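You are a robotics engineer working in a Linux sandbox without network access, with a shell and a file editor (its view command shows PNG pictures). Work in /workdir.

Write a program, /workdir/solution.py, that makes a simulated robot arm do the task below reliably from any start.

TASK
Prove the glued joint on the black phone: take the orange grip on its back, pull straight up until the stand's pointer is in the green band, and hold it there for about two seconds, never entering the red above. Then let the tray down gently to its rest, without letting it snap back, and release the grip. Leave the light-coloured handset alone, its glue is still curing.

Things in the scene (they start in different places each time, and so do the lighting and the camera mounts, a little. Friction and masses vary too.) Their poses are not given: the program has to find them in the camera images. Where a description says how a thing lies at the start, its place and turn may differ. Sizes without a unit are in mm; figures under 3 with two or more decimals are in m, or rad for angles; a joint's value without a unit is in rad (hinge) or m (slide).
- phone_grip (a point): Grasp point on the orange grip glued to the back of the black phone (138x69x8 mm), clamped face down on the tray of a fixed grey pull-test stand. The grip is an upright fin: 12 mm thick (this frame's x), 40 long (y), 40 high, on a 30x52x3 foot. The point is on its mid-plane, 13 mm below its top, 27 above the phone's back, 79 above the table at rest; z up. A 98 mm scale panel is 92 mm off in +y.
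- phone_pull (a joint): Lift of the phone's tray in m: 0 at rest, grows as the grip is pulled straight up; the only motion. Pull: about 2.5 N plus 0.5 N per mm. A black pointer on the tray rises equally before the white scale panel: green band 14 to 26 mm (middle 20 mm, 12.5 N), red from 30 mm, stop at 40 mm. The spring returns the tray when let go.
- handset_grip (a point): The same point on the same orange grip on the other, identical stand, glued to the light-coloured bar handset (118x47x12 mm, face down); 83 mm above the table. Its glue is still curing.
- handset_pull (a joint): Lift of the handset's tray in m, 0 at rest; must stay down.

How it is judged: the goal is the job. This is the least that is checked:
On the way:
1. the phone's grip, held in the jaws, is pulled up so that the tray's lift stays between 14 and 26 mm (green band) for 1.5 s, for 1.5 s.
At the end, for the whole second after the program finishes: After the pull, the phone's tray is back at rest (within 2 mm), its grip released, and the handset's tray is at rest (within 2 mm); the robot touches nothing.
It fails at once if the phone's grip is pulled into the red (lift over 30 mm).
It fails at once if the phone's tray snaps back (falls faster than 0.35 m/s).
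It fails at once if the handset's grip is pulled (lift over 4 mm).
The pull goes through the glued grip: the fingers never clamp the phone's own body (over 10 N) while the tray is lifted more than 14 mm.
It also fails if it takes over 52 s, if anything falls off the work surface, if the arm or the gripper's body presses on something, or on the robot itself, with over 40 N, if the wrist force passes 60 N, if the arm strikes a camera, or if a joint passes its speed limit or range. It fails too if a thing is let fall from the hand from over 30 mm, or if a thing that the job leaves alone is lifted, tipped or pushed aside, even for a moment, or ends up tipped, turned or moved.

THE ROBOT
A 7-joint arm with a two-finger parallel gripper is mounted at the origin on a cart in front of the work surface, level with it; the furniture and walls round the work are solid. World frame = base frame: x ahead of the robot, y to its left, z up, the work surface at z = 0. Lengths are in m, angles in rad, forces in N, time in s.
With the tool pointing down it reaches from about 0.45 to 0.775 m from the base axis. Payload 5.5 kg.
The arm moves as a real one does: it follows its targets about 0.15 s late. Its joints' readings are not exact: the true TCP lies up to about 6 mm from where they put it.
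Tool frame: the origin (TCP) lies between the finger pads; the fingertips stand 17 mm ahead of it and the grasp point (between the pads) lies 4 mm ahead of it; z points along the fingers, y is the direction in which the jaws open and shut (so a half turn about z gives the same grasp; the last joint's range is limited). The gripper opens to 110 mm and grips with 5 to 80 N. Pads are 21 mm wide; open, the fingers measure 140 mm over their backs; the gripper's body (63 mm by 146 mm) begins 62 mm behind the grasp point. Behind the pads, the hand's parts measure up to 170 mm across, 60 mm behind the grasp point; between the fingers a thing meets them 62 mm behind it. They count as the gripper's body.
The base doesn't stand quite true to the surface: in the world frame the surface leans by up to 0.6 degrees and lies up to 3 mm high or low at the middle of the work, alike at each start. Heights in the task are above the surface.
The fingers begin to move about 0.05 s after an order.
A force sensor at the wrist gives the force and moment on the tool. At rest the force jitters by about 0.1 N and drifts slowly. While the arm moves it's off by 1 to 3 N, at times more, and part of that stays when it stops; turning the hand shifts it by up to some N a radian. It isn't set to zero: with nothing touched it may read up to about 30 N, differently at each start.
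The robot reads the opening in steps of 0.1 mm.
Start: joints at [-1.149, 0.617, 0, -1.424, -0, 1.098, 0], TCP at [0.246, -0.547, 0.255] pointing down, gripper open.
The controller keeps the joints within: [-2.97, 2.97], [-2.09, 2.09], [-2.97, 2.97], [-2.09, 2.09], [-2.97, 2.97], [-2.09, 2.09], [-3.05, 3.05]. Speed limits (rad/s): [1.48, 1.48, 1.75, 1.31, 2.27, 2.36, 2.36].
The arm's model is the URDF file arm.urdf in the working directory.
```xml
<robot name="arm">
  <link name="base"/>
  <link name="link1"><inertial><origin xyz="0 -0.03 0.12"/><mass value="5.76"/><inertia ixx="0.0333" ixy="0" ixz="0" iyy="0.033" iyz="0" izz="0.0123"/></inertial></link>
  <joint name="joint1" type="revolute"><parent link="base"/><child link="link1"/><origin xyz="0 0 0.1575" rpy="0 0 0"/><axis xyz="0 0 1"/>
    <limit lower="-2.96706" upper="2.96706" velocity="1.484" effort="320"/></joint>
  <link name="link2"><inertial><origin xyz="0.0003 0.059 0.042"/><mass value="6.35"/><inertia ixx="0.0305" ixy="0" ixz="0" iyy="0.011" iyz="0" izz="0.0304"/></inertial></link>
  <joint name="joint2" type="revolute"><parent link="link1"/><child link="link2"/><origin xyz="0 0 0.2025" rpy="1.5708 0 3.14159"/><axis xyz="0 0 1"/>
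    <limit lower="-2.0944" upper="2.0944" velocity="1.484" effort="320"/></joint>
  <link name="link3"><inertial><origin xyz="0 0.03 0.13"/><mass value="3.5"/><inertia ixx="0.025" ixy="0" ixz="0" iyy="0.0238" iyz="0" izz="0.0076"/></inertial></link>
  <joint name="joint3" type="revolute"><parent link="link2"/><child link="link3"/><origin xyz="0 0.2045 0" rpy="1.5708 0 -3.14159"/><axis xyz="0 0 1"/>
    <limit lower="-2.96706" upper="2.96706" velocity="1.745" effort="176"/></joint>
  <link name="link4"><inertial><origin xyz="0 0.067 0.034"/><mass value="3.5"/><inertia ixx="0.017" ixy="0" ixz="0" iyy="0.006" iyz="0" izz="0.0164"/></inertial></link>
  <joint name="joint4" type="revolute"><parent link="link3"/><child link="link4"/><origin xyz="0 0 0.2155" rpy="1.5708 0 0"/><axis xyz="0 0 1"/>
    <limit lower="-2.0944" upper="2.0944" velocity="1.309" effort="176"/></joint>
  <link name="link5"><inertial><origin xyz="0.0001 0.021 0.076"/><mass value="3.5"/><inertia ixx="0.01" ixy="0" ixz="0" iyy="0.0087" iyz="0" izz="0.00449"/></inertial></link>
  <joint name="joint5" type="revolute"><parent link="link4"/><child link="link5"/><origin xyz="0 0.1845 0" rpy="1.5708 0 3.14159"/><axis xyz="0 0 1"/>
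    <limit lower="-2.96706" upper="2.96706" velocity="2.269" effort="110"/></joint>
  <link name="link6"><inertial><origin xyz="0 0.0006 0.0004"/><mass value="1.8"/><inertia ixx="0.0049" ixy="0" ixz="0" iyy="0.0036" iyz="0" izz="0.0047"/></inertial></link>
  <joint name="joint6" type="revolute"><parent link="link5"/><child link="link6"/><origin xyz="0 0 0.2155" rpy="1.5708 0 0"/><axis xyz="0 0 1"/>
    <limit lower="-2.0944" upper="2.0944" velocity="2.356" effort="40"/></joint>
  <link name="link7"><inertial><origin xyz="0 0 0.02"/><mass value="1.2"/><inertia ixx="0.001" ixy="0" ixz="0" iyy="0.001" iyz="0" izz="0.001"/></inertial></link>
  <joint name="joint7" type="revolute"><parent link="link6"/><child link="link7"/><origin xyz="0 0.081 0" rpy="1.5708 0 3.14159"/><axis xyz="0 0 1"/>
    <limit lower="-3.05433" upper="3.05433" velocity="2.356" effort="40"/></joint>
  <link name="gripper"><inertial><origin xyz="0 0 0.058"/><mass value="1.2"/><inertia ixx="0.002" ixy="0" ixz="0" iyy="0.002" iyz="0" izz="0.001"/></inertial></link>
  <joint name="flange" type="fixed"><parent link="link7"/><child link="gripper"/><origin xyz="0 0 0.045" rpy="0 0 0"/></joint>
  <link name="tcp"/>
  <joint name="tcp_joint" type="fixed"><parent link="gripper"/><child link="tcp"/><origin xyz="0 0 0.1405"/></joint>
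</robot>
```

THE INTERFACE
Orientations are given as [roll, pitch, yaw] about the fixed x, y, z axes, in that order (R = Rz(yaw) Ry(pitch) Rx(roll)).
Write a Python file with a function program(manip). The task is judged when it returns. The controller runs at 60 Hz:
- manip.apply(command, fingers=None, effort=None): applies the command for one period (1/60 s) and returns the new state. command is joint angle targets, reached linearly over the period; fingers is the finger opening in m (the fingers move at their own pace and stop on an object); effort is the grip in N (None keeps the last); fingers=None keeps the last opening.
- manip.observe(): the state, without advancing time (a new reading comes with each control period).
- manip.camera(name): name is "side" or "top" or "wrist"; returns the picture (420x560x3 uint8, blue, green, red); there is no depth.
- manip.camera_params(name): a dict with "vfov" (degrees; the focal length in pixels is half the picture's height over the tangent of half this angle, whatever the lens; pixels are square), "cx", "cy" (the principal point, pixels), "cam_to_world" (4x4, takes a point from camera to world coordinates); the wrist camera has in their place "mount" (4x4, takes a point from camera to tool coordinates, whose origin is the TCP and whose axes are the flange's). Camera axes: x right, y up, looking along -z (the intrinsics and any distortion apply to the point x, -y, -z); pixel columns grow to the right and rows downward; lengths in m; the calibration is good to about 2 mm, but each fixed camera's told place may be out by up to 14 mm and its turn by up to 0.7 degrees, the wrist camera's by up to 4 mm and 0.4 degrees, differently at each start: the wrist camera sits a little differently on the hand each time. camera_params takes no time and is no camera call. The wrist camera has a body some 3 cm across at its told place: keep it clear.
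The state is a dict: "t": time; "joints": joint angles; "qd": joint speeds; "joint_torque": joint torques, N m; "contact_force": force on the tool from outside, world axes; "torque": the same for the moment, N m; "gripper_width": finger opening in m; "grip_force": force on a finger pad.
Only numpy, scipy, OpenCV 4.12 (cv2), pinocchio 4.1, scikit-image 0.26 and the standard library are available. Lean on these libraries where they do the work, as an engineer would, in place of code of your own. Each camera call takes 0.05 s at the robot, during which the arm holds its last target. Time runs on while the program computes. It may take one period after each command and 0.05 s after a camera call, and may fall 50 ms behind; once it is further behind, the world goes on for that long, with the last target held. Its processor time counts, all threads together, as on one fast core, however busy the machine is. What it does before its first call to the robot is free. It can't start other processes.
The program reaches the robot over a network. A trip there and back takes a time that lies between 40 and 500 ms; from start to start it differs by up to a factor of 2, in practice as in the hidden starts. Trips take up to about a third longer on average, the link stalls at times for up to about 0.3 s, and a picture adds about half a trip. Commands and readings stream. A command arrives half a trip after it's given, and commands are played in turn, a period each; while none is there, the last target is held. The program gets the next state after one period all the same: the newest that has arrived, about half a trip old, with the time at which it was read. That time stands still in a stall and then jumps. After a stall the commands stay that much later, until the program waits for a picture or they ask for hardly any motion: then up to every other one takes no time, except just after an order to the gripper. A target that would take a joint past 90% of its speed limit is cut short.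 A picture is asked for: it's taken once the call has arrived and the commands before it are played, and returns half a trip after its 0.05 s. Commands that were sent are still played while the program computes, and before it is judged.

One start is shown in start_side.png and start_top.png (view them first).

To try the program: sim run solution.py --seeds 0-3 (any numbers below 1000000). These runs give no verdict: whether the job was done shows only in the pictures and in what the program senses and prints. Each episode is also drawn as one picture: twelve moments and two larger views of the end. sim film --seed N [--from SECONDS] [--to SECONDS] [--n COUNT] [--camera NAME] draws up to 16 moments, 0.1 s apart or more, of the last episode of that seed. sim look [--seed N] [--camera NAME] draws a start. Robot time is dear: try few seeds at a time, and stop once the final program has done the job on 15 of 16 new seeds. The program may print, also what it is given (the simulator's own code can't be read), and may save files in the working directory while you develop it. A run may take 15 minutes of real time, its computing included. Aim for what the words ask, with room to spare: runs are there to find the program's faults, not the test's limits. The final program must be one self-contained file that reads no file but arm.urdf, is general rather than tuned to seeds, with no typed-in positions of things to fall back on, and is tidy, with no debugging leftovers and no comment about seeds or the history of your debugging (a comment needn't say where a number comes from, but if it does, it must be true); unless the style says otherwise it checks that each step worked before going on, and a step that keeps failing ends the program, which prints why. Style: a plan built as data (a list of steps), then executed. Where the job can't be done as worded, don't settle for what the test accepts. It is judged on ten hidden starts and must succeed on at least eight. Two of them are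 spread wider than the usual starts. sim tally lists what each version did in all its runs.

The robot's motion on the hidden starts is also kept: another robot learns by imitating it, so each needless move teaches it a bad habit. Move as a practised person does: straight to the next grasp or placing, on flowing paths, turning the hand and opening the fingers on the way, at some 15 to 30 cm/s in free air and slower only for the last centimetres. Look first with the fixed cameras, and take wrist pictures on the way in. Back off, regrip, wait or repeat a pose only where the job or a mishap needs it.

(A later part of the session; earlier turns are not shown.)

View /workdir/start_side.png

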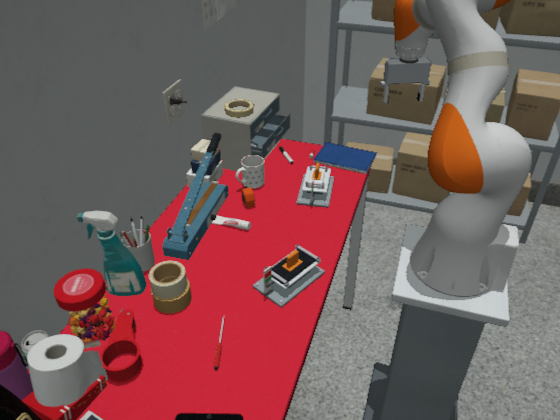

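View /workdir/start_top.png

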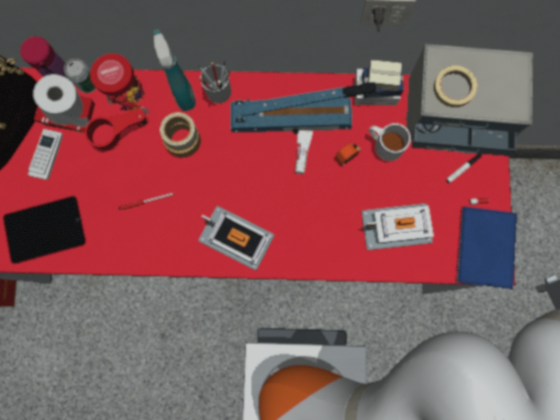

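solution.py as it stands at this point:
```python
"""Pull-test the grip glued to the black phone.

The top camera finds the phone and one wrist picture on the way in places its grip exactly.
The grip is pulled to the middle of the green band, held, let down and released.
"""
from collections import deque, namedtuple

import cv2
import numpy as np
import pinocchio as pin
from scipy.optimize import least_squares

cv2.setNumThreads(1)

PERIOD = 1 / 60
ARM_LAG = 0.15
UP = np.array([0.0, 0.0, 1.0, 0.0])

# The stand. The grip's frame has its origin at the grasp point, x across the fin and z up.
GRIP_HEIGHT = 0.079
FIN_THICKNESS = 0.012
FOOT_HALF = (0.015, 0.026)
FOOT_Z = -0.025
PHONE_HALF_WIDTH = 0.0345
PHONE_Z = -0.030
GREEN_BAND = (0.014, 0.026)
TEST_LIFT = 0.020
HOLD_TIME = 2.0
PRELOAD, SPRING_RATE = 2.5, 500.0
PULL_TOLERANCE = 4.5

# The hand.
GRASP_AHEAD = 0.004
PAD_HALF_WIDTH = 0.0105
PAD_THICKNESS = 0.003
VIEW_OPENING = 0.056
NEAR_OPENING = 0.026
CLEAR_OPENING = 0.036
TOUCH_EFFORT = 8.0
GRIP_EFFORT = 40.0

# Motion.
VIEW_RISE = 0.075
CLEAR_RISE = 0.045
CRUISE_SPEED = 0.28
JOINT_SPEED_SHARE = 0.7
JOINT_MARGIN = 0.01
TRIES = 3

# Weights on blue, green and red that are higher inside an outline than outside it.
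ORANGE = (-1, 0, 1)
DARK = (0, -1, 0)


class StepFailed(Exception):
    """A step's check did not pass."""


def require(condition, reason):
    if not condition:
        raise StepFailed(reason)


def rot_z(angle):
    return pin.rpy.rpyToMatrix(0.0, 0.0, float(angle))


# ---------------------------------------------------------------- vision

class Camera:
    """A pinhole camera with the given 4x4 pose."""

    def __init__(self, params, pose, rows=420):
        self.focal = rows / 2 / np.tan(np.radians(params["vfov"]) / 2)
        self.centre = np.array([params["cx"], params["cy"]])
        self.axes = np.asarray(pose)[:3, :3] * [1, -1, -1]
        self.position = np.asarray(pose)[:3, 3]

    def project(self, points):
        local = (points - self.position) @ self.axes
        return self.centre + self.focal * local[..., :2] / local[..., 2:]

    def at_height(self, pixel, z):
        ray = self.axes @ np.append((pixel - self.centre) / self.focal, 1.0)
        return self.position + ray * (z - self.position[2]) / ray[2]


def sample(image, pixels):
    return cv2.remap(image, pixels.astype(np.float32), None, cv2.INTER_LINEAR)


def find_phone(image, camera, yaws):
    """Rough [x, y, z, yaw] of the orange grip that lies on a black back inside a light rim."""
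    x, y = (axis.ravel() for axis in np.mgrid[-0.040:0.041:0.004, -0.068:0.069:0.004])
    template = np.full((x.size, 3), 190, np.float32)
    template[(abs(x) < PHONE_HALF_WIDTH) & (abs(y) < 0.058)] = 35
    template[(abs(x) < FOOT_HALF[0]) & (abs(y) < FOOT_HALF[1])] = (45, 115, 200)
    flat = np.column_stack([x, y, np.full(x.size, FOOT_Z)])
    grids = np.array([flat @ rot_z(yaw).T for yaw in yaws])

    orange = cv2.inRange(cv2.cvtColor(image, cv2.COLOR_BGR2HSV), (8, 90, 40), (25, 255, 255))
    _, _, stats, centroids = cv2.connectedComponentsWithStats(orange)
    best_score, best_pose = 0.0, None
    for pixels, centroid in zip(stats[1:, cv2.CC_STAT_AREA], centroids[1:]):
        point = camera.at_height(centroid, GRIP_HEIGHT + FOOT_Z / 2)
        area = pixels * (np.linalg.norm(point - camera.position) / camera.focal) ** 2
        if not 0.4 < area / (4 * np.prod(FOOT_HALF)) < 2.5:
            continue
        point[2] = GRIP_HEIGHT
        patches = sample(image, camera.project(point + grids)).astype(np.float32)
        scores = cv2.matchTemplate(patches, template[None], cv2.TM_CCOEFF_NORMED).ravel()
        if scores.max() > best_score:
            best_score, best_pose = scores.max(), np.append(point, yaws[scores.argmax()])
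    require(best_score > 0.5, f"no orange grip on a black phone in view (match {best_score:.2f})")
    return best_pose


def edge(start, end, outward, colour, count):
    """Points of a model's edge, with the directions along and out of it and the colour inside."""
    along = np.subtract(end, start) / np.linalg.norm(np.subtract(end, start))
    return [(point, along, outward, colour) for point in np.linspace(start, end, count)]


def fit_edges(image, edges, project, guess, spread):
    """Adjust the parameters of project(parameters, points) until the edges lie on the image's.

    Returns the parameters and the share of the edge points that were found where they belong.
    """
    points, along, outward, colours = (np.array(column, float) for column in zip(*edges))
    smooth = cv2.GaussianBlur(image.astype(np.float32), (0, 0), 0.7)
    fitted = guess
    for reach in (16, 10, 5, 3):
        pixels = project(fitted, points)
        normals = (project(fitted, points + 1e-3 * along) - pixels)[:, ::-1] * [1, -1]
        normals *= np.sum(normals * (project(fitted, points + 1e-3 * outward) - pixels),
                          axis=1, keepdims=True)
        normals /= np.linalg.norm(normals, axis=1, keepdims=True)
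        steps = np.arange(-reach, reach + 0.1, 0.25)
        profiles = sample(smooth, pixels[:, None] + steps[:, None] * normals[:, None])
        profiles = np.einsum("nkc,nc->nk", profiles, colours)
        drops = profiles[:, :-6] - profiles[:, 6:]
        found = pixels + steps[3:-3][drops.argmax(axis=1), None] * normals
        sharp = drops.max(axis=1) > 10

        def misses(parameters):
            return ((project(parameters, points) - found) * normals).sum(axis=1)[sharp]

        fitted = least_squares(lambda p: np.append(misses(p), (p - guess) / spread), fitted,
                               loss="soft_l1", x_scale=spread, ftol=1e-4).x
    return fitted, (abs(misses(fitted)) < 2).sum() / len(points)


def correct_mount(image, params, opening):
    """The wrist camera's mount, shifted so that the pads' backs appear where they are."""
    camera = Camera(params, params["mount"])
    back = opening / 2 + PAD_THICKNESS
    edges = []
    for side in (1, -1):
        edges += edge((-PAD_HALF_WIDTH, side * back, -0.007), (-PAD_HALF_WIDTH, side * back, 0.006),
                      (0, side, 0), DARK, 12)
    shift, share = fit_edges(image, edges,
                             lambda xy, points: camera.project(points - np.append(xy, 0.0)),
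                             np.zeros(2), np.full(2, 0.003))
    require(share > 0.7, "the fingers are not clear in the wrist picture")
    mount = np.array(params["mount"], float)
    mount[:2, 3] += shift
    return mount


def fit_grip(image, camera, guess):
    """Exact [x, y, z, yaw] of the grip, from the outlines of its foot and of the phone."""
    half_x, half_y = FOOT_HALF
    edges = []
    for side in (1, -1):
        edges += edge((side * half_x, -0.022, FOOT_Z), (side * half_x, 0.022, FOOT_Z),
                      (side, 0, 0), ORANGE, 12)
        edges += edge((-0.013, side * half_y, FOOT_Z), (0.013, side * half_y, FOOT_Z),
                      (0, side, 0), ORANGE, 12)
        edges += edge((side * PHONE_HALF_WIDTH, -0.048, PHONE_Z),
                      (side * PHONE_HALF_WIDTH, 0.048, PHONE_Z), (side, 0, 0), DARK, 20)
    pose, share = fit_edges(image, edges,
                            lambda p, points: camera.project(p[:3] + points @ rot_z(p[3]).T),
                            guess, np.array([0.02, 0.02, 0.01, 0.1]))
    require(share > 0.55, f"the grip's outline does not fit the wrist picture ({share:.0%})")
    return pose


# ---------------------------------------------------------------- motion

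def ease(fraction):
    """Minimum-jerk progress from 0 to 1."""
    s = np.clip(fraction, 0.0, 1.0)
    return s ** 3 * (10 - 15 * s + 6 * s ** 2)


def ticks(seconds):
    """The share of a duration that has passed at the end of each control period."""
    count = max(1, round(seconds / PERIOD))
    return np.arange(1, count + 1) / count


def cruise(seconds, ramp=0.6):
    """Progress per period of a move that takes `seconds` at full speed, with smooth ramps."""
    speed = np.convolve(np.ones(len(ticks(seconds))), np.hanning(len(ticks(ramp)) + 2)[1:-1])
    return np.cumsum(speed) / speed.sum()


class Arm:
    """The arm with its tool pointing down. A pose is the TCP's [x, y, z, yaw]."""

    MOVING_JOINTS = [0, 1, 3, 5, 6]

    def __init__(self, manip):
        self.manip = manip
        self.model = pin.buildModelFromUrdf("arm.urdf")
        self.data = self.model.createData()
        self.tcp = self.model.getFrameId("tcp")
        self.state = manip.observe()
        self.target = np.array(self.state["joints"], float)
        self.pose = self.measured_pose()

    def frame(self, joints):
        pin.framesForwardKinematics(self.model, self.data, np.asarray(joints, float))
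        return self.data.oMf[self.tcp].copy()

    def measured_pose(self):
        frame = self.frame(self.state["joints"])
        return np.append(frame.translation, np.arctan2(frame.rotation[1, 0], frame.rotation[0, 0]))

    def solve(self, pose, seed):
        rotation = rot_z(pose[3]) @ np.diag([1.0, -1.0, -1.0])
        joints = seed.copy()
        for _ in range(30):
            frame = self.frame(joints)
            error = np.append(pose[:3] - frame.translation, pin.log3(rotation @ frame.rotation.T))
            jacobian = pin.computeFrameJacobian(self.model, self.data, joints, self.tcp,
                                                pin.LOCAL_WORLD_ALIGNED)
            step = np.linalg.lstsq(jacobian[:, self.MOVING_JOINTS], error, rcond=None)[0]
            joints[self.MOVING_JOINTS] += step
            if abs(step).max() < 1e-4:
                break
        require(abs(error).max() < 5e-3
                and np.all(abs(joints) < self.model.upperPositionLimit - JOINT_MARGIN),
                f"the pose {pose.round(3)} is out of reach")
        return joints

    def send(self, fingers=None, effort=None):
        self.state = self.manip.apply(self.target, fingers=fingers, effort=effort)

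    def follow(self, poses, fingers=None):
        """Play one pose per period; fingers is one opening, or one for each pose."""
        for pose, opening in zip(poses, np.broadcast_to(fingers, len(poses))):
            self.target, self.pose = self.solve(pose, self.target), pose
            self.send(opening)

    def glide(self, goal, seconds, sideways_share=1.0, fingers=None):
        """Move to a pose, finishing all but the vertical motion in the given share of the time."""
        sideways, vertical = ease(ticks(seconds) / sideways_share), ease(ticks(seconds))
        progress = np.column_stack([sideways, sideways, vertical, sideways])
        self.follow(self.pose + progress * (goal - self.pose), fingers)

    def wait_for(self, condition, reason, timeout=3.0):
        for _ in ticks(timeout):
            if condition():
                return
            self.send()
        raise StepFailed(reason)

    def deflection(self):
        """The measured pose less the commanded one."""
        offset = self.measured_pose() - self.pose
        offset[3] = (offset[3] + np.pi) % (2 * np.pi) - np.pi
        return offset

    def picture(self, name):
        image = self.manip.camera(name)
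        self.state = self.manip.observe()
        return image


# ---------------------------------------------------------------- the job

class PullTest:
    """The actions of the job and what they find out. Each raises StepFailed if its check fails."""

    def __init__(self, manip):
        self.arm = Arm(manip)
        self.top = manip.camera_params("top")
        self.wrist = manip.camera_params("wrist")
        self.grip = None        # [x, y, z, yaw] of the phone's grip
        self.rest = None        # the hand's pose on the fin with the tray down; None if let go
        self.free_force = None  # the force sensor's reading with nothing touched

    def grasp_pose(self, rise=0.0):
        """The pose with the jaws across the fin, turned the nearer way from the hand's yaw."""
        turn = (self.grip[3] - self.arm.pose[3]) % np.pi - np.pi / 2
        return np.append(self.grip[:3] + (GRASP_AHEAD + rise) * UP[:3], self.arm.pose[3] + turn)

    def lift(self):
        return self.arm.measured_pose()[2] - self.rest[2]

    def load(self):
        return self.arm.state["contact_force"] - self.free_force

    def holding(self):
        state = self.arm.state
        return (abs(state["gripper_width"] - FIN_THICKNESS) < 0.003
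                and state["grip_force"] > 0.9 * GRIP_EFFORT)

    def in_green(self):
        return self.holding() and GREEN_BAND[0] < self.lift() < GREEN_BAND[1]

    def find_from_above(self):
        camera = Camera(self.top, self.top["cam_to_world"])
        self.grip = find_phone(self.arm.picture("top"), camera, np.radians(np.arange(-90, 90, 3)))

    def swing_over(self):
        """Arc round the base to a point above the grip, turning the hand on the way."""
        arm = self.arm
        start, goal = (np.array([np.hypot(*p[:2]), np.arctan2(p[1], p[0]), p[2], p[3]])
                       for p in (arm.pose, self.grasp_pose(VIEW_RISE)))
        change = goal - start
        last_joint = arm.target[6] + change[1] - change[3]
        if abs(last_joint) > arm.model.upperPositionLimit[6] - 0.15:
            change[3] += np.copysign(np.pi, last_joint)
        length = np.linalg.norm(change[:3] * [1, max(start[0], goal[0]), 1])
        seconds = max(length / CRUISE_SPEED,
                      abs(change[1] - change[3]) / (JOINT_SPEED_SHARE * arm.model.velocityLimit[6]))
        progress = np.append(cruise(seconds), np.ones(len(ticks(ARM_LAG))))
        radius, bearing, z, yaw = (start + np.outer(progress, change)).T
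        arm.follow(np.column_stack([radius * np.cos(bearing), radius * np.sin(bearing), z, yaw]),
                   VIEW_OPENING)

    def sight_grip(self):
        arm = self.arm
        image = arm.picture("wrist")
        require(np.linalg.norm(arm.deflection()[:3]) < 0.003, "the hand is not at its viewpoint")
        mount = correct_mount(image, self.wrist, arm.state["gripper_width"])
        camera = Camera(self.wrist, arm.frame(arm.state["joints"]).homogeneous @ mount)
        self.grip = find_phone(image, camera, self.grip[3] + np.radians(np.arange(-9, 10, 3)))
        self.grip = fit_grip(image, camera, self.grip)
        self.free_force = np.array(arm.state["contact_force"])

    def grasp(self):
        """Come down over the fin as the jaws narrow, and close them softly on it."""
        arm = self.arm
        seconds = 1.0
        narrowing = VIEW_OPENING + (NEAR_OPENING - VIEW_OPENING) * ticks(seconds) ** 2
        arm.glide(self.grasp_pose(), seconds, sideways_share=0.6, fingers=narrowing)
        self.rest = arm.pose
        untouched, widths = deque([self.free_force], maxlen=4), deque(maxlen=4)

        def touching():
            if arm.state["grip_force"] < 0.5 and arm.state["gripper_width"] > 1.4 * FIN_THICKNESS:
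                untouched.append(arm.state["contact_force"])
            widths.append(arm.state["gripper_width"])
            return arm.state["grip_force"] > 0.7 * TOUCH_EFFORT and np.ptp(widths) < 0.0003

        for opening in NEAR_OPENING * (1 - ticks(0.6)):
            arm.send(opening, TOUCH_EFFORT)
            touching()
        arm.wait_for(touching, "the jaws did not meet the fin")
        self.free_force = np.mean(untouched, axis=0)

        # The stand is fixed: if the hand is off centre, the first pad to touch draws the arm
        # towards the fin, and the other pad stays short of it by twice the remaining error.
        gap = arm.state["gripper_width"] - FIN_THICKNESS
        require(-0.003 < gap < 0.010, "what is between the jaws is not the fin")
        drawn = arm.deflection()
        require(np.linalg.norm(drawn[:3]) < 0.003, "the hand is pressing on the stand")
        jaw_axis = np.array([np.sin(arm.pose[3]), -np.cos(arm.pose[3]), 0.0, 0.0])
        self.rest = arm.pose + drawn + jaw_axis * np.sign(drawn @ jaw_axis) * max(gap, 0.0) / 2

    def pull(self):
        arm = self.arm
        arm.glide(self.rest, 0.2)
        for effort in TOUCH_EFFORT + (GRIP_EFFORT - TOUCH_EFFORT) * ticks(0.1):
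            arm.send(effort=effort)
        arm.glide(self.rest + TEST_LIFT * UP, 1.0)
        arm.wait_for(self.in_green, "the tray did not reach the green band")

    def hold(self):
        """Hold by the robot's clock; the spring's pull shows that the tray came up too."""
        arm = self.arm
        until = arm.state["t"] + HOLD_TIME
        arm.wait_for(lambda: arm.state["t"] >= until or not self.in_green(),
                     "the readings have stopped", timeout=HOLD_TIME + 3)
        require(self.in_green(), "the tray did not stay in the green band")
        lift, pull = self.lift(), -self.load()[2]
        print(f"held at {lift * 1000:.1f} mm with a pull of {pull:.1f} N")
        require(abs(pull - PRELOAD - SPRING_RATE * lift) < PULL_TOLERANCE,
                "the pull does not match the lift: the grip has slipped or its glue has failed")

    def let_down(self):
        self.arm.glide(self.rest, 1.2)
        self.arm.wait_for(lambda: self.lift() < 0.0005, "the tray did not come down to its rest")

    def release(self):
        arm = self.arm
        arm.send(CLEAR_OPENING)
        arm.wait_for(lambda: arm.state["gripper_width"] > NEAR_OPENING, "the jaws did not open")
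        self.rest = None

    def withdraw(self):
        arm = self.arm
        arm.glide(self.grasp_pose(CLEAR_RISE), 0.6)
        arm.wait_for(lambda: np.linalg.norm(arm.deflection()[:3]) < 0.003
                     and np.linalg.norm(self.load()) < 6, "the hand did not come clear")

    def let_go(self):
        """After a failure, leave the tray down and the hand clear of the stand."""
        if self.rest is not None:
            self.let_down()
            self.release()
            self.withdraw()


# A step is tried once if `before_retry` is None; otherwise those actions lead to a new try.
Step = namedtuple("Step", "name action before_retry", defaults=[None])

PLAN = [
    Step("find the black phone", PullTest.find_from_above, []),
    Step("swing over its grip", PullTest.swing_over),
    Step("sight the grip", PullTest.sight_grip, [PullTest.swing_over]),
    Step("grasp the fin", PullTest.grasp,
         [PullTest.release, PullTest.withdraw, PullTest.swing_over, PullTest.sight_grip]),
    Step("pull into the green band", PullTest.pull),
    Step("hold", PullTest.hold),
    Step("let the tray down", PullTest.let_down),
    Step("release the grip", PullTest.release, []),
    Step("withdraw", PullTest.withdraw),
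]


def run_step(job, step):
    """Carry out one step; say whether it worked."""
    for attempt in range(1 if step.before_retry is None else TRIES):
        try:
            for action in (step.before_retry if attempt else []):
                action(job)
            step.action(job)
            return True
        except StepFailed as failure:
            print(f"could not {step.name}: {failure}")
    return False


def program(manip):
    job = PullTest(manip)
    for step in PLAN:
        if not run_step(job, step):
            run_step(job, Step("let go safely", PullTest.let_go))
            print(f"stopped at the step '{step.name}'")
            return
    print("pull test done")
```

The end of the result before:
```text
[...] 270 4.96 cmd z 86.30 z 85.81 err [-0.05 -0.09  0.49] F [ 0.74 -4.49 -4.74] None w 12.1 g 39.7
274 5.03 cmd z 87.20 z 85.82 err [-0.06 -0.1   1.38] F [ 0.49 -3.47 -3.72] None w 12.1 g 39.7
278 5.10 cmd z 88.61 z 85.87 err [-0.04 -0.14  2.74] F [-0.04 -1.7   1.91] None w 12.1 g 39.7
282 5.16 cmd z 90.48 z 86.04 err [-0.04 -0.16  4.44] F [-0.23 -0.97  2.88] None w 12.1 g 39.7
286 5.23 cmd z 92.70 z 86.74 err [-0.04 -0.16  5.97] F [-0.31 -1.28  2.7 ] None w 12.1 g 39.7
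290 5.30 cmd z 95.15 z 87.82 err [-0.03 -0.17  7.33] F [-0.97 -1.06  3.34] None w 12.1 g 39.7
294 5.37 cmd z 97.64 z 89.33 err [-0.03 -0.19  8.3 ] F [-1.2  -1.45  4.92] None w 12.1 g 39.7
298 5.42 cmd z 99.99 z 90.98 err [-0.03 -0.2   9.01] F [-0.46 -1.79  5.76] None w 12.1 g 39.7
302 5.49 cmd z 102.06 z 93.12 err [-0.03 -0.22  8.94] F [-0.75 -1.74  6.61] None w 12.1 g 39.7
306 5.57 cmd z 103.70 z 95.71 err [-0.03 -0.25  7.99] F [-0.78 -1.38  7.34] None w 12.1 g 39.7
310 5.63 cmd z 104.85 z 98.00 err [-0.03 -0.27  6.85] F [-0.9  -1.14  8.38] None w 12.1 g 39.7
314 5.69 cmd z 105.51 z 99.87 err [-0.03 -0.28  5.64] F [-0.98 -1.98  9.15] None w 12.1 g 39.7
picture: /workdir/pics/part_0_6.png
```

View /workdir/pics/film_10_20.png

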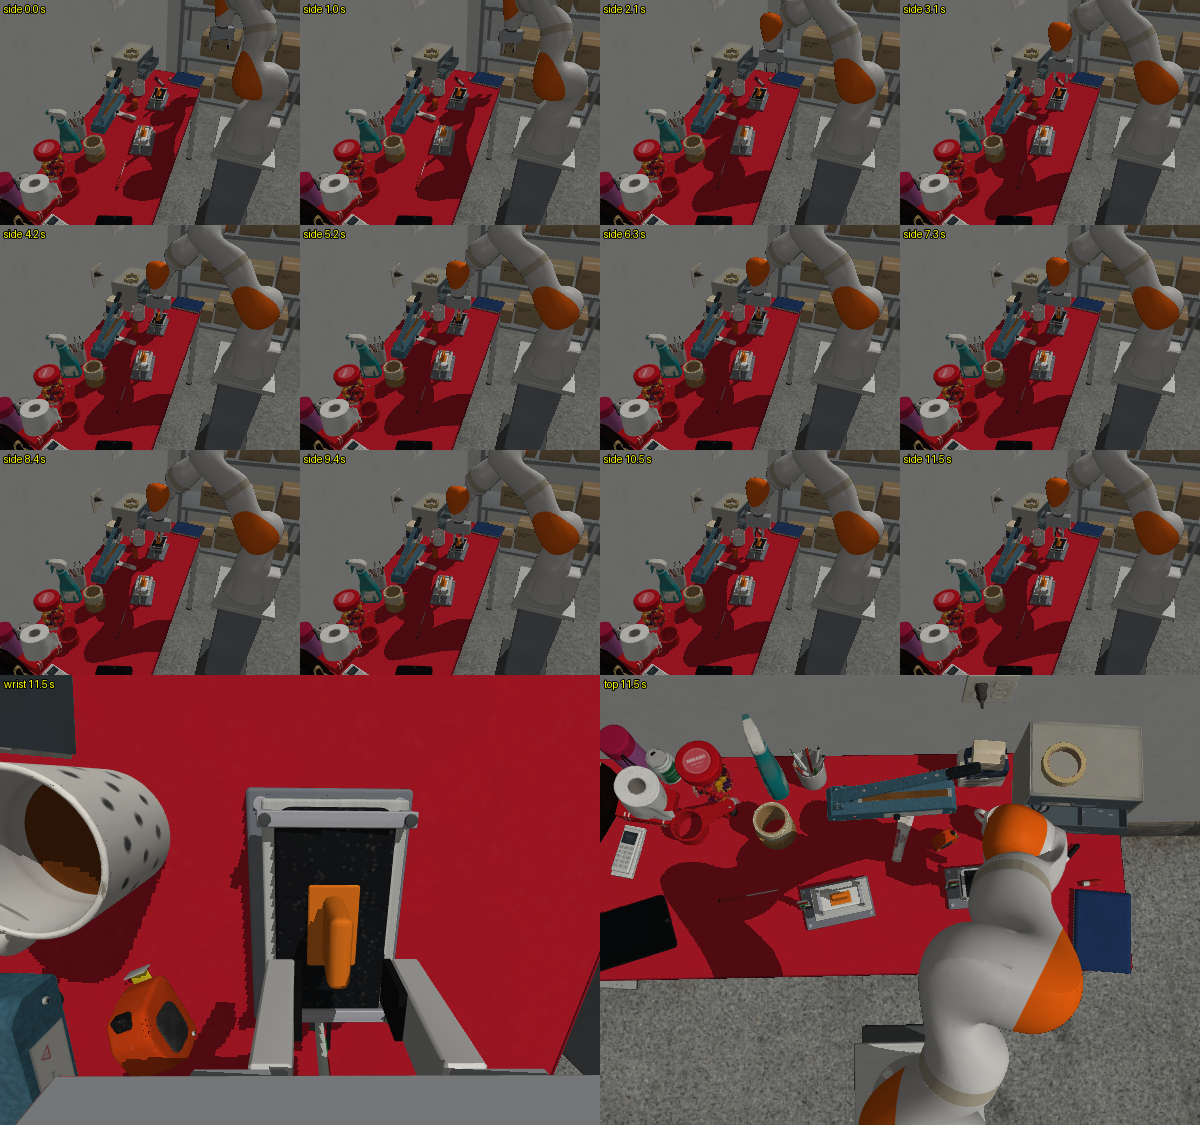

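```bash
cd /workdir; python3 -c "
import pickle,cv2,numpy as np
r=pickle.load(open('dev/h_284755.pkl','rb'))
cv2.imwrite('dev/m.png',np.hstack([cv2.resize(r['top'][20:200,330:560],None,fx=4,fy=4,interpolation=cv2.INTER_CUBIC),cv2.resize(r['side'][60:240,130:360],None,fx=4,fy=4,interpolation=cv2.INTER_CUBIC)]))"
```

View /workdir/dev/m.png

View /workdir/pics/part_0_6.png

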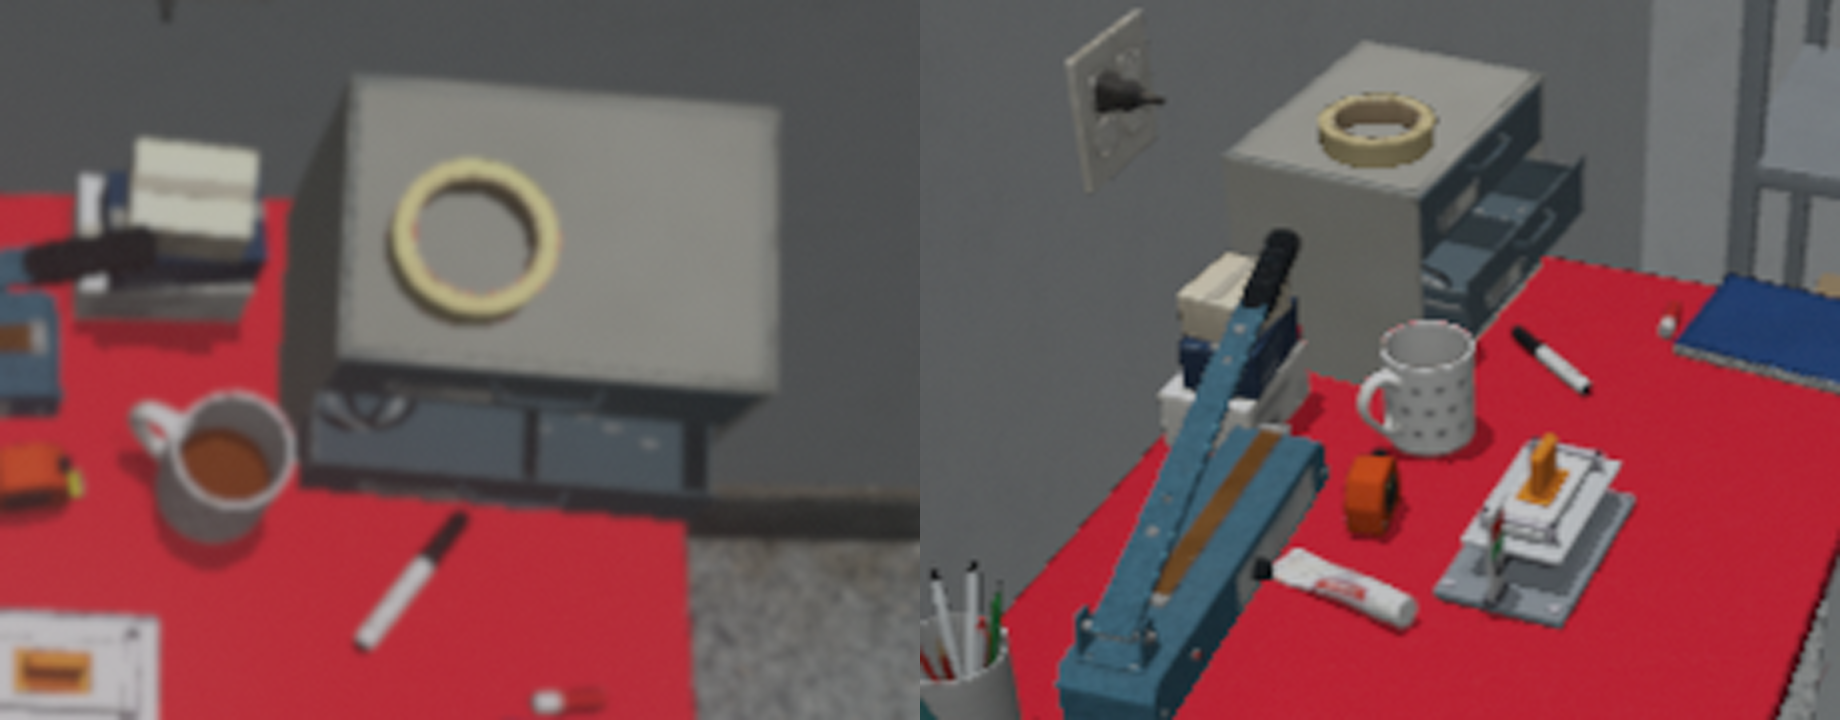

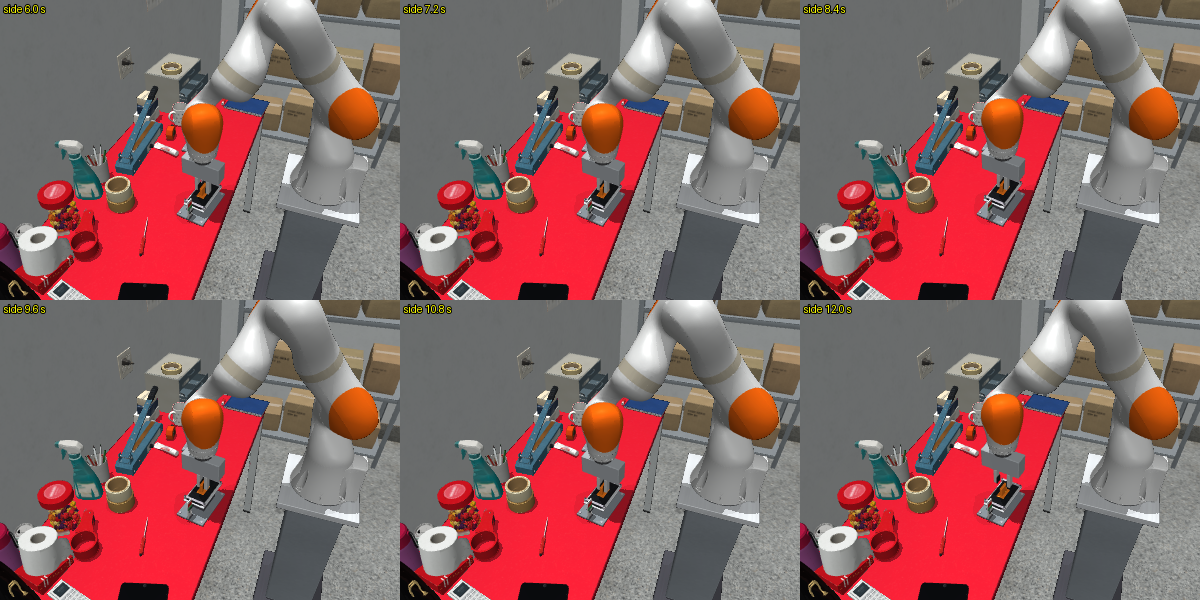

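```bash
cd /workdir; python3 - <<'E'
s=open('solution.py').read()
def rep(a,b):
    global s
    assert s.count(a)==1,a
    s=s.replace(a,b)
rep('''        self.rest = arm.pose + drawn + jaw_axis * np.sign(drawn @ jaw_axis) * max(gap, 0.0) / 2
''','''        towards_fin = jaw_axis * np.sign(self.load() @ jaw_axis[:3])
        self.rest = arm.pose + drawn + towards_fin * max(gap, 0.0) / 2
''')
rep("arm.glide(self.grasp_pose(CLEAR_RISE), 0.6)","arm.glide(arm.pose + CLEAR_RISE * UP, 0.6)")
rep('''            self.let_down()
            self.release()
''','''            if self.arm.pose[2] > self.rest[2] + 0.001:
                self.let_down()
            self.release()
''')
rep("        change = goal - start\n","        goal[0] = np.clip(goal[0], *REACH)\n        change = goal - start\n")
rep("VIEW_RISE = 0.075\n","REACH = (0.44, 0.775)\nVIEW_RISE = 0.075\n")
rep("    def pull(self):\n","    def pull(self):\n        \"\"\"Centre the hand on the fin, tighten the jaws and draw the tray straight up.\"\"\"\n")
open('solution.py','w').write(s)
E
python3 - <<'E'
exec(open('/workdir/dev/show.py').read())
r=pickle.load(open('dev/h_284755.pkl','rb'));P=r['P']
T=S.Camera(P['top'],P['top']['cam_to_world']);D=S.Camera(P['side'],P['side']['cam_to_world'])
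from scipy.optimize import least_squares
for n,a,b in (('mug',(237,450),(1428,345)),('cab',(338,358),(1420,197)),('drawer',(300,478),(1465,295)),('handle',(150,240),(1283,238)),('fin',(52,660),(1545,442))):
    a=np.array(a)/4+[330,20]; b=(np.array(b)-[920,0])/4+[130,60]
    print(n,least_squares(lambda p:np.r_[T.project(p)-a,D.project(p)-b],[.6,0,.1]).x*1000)
E
cat > dev/side.py <<'E'

_hold=PullTest.hold
def _h(self):
    _hold(self); self.arm.picture("side"); self.arm.picture("wrist")
PLAN[5]=Step("hold",_h)
_sight=PullTest.sight_grip
def _s(self):
    _sight(self); self.grip[:2]+=.004*np.array([np.cos(self.grip[3]),np.sin(self.grip[3])])
PLAN[2]=Step("sight",_s)
E
sed 's/upperPositionLimit\[6\] - 0.15/upperPositionLimit[6] - 0.6/' solution.py | cat - dev/side.py dev/rec.py > dev/run2.py; sim run dev/run2.py --seeds 2,28
```

```text
mug [ 699.56 -233.78   85.87]
cab [ 718.44 -274.1   205.58]
drawer [ 672.05 -267.74  120.33]
handle [ 789.49 -155.94  215.4 ]
fin [ 548.47 -108.88   96.95]
seed 2: ran (13.45 s, 0.06 s of it while the program computed)
  peaks (forces smoothed over 0.04 s; joint_speed as a share of its limit): {'wrist_N': 31.28, 'joint_speed': 0.31}
  printed:
    held at 19.7 mm with a pull of 12.7 N
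    pull test done
    dev/r_763844.pkl
seed 28: ran (13.48 s, 0.07 s of it while the program computed)
  peaks (forces smoothed over 0.04 s; joint_speed as a share of its limit): {'wrist_N': 32.19, 'joint_speed': 0.31}
  printed:
    held at 19.7 mm with a pull of 12.1 N
    pull test done
    dev/r_719703.pkl
seed 2 drawn, picture: /workdir/pics/film_12_2.png
seed 28 drawn, picture: /workdir/pics/film_12_28.png
2 run
```

```bash
cd /workdir; python3 -c "
exec(open('dev/show.py').read())
out=[]
for k in (763844,719703):
    r=load(k); P=r['P']['side']; n,im,st,i=r['pics'][2]
    u,v=S.Camera(P,P['cam_to_world']).project(arm.frame(st['joints']).translation).astype(int); print(st['joints'])
    out.append(np.hstack([cv2.resize(im[v-30:v+60,u-70:u+50],(840,630),interpolation=cv2.INTER_CUBIC),cv2.resize(r['pics'][1][1],(840,630))]))
cv2.imwrite('dev/m.png',np.vstack(out))
j=r['pics'][1][3]; trace(dict(log=r['log'][:j+150]),j+75,3)
"
```

View /workdir/dev/m.png

```text
[ 0.43  0.7   0.   -1.76  0.    0.68 -0.52]
[ 0.38  0.65  0.   -1.87  0.    0.62 -0.51]
322 5.79 cmd z 81.67 z 82.02 err [ 0.03  0.02 -0.35] F [-0.36  0.64  0.23] 0.014444444444444444 w 22.4 g 0.0
325 5.83 cmd z 81.67 z 81.88 err [ 0.02  0.03 -0.21] F [-0.8   8.85 -4.87] 0.012277777777777776 w 20.5 g 5.3
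328 5.88 cmd z 81.67 z 81.81 err [ 0.01  0.7  -0.14] F [ -0.15  17.2  -13.34] 0.010111111111111109 w 19.0 g 8.0
331 5.93 cmd z 81.67 z 81.79 err [-0.    0.93 -0.12] F [  0.42  16.65 -14.27] 0.007944444444444445 w 18.5 g 7.9
334 5.99 cmd z 81.67 z 81.79 err [-0.    0.95 -0.12] F [  0.78  16.49 -15.02] 0.0057777777777777775 w 18.4 g 7.9
337 6.03 cmd z 81.67 z 81.78 err [-0.    0.95 -0.11] F [  0.63  16.41 -15.25] 0.0036111111111111096 w 18.4 g 7.9
340 6.08 cmd z 81.67 z 81.78 err [-0.01  0.95 -0.11] F [  0.8   16.46 -15.38] 0.001444444444444445 w 18.4 g 7.9
343 6.13 cmd z 81.67 z 81.78 err [-0.    0.92 -0.11] F [  0.86  16.47 -15.57] None w 18.4 g 7.9
346 6.19 cmd z 81.69 z 81.78 err [-0.01  0.07 -0.09] F [  0.89  16.42 -15.59] None w 18.4 g 7.9
349 6.24 cmd z 81.74 z 81.78 err [ 0.   -1.78 -0.04] F [  0.92  16.44 -15.5 ] None w 18.4 g 7.9
352 6.28 cmd z 81.78 z 81.78 err [-0.   -3.06 -0.  ] F [  0.68  16.41 -15.54] None w 18.4 g 7.9
355 6.33 cmd z 81.78 z 81.79 err [-0.03 -2.98 -0.01] F [  0.14  15.94 -14.56] None w 18.1 g 7.9
358 6.38 cmd z 81.78 z 81.80 err [-0.03 -2.32 -0.02] F [  0.04  16.02 -13.76] None w 16.8 g 7.9
361 6.43 cmd z 81.78 z 81.81 err [-0.02 -1.18 -0.03] F [ -1.81  27.87 -16.5 ] None w 14.1 g 13.3
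364 6.47 cmd z 81.83 z 81.80 err [-0.07  0.12  0.03] F [  1.63  13.49 -13.67] None w 11.9 g 29.3
367 6.53 cmd z 82.05 z 81.83 err [-0.06  0.15  0.21] F [ 0.43 11.34 -9.3 ] None w 11.9 g 39.9
370 6.58 cmd z 82.49 z 81.84 err [-0.05  0.2   0.65] F [ 0.13  8.72 -7.64] None w 11.9 g 39.9
373 6.64 cmd z 83.21 z 81.85 err [-0.05  0.22  1.36] F [-0.36  6.77 -4.74] None w 11.9 g 39.9
376 6.69 cmd z 84.22 z 81.90 err [-0.02  0.25  2.32] F [-1.5   5.68  1.72] None w 11.9 g 39.9
379 6.74 cmd z 85.50 z 82.04 err [-0.01  0.26  3.46] F [-1.73  4.98  2.82] None w 11.9 g 39.9
382 6.79 cmd z 87.01 z 82.40 err [-0.    0.27  4.61] F [-1.65  4.41  2.87] None w 11.9 g 39.9
385 6.84 cmd z 88.71 z 83.01 err [0.   0.27 5.7 ] F [-2.11  4.05  3.65] None w 11.9 g 39.9
388 6.88 cmd z 90.53 z 83.71 err [0.01 0.27 6.82] F [-1.95  4.55  3.72] None w 11.9 g 39.9
391 6.94 cmd z 92.40 z 84.97 err [0.02 0.28 7.43] F [-1.94  4.92  4.48] None w 11.9 g 39.9
394 6.99 cmd z 94.25 z 86.30 err [0.02 0.28 7.95] F [-1.89  4.31  5.45] None w 11.9 g 39.9
```

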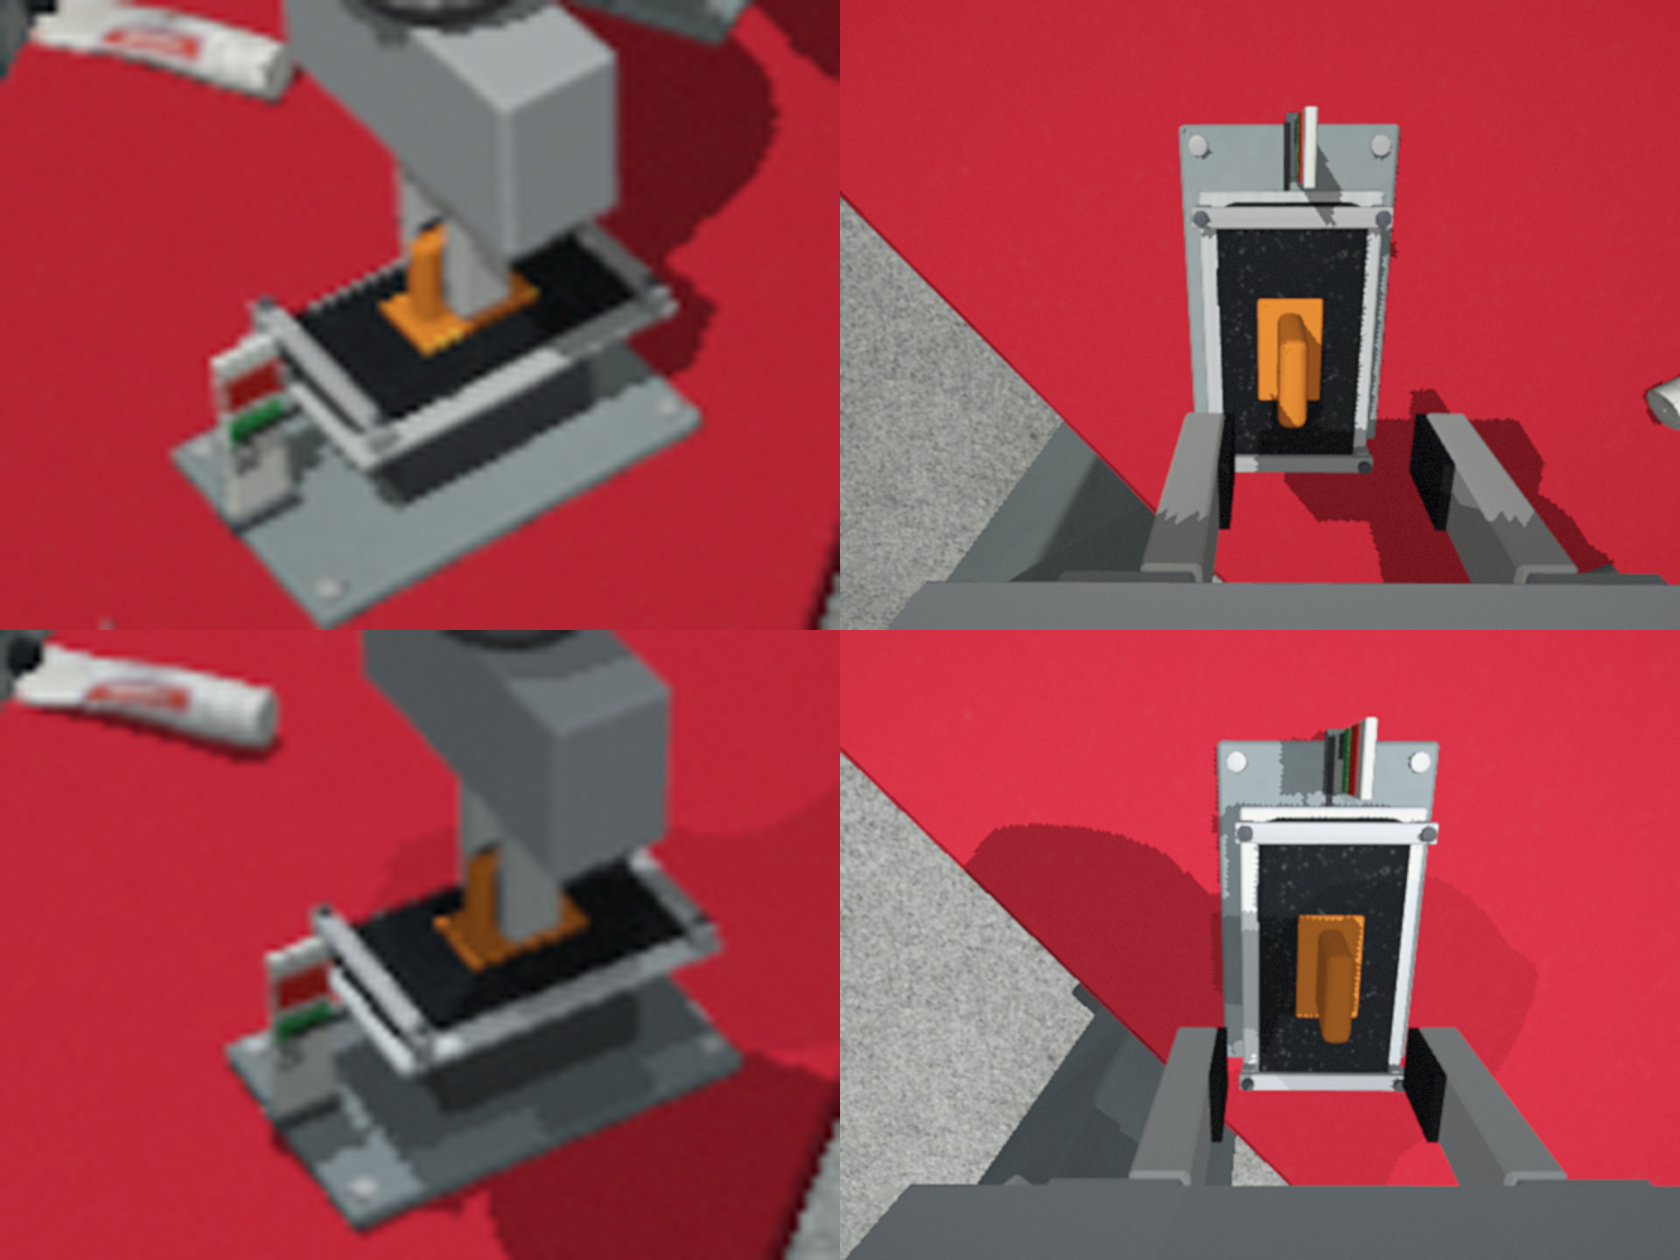

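```bash
cd /workdir; sed -i 's/arm.glide(self.rest, 0.2)/arm.glide(self.rest, 0.15)/; s/TOUCH_EFFORT) \* ticks(0.1):/TOUCH_EFFORT) * ticks(0.25) ** 2:/' solution.py; rm dev/r_*; cat solution.py dev/rec.py > dev/run.py; sim run dev/run.py --seeds 9,25,41,53,58 | grep -v drawn
cat > dev/t4.py <<'E'
exec(open('dev/show.py').read())
import glob
_f=S.fit_edges
def f(*a):
    o=_f(*a); sh.append(round(o[1],2)); return o
S.fit_edges=f
_m=cv2.matchTemplate
def m(*a):
    o=_m(*a); sc.append(o.max()); return o
cv2.matchTemplate=m
ims=[]
for fn in glob.glob('dev/r_*.pkl'):
    r=pickle.load(open(fn,'rb')); P=r['P']; sh=[];sc=[]
    g=S.find_phone(r['pics'][0][1],S.Camera(P['top'],P['top']['cam_to_world']),np.radians(np.arange(-90,90,3))); s0=max(sc); sc=[]
    n,im,st,i=r['pics'][1]; mt=S.correct_mount(im,P['wrist'],st['gripper_width'])
    c=S.Camera(P['wrist'],arm.frame(st['joints']).homogeneous@mt)
    g2=S.fit_grip(im,c,S.find_phone(im,c,g[3]+np.radians(np.arange(-9,10,3))))
    held=[s for _,_,s in r['log'] if s['grip_force']>35]; T=arm.frame(held[0]['joints'])
    z=np.array([arm.frame(s['joints']).translation[2] for s in held])-T.translation[2]; t=np.array([s['t'] for s in held])
    print(fn[6:12],'top %.2f wrist %.2f'%(s0,max(sc)),sh,'grip',g2[:3]*1e3,'toperr',(g-g2)*[1e3,1e3,0,57],'mount',(mt-P['wrist']['mount'])[:2,3]*1e3,'lat %.2f'%((g2[:3]-T.translation)@T.rotation*1e3)[1],'green %.2f plateau %.2f max %.1f fall %.0f'%(np.ptp(t[z>.014]),np.ptp(t[z>.0185]),z.max()*1e3,-1e3*((z[6:]-z[:-6])/np.maximum(t[6:]-t[:-6],.05)).min()))
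    ims.append(im[100:400,170:450])
cv2.imwrite('dev/m.png',np.hstack(ims))
E
python3 dev/t4.py
```

View /workdir/dev/m.png

```text
seed 9: ran (11.94 s, 0.08 s of it while the program computed)
  peaks (forces smoothed over 0.04 s; joint_speed as a share of its limit): {'wrist_N': 12.49, 'joint_speed': 0.31}
  printed:
    held at 19.6 mm with a pull of 12.6 N
    pull test done
    dev/r_750791.pkl
seed 25: ran (12.97 s, 0.07 s of it while the program computed)
  peaks (forces smoothed over 0.04 s; joint_speed as a share of its limit): {'wrist_N': 21.32, 'joint_speed': 0.31}
  printed:
    held at 19.7 mm with a pull of 12.2 N
    pull test done
    dev/r_753199.pkl
seed 41: ran (13.54 s, 0.07 s of it while the program computed)
  peaks (forces smoothed over 0.04 s; joint_speed as a share of its limit): {'wrist_N': 12.47, 'joint_speed': 0.31}
  printed:
    held at 19.6 mm with a pull of 12.5 N
    pull test done
    dev/r_728015.pkl
seed 53: ran (11.32 s, 0.08 s of it while the program computed)
  peaks (forces smoothed over 0.04 s; joint_speed as a share of its limit): {'wrist_N': 17.86, 'joint_speed': 0.29}
  printed:
    held at 19.7 mm with a pull of 12.4 N
    pull test done
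    dev/r_698771.pkl
seed 58: ran (11.42 s, 0.07 s of it while the program computed)
  peaks (forces smoothed over 0.04 s; joint_speed as a share of its limit): {'wrist_N': 12.64, 'joint_speed': 0.39}
  printed:
    held at 19.7 mm with a pull of 12.4 N
    pull test done
    dev/r_759733.pkl
5 run
728015 top 0.86 wrist 0.83 [np.float64(1.0), np.float64(0.92)] grip [565.73 273.77  83.15] toperr [-16.81  -1.47  -0.    -0.65] mount [ 1.13 -0.48] lat 0.49 green 2.81 plateau 2.35 max 19.6 fall 29
759733 top 0.82 wrist 0.77 [np.float64(1.0), np.float64(0.93)] grip [ 443.72 -290.06   78.94] toperr [ 0.53 -3.    0.    0.05] mount [ 1.11 -1.86] lat 0.82 green 2.72 plateau 2.27 max 19.7 fall 29
750791 top 0.85 wrist 0.83 [np.float64(1.0), np.float64(0.93)] grip [ 583.04 -129.72   81.02] toperr [ 5.83  3.48 -0.   -2.52] mount [-0.89  1.19] lat 0.86 green 2.81 plateau 2.37 max 19.6 fall 29
753199 top 0.88 wrist 0.78 [np.float64(1.0), np.float64(0.89)] grip [493.35 144.7   80.42] toperr [-20.68  -7.49  -0.    -1.89] mount [-2.84 -2.85] lat 1.54 green 2.77 plateau 2.27 max 19.6 fall 29
698771 top 0.86 wrist 0.75 [np.float64(1.0), np.float64(0.9)] grip [ 440.59 -258.91   76.22] toperr [-6.44 -8.53  0.    0.11] mount [-0.36 -0.95] lat 1.65 green 2.78 plateau 2.24 max 19.7 fall 29
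```

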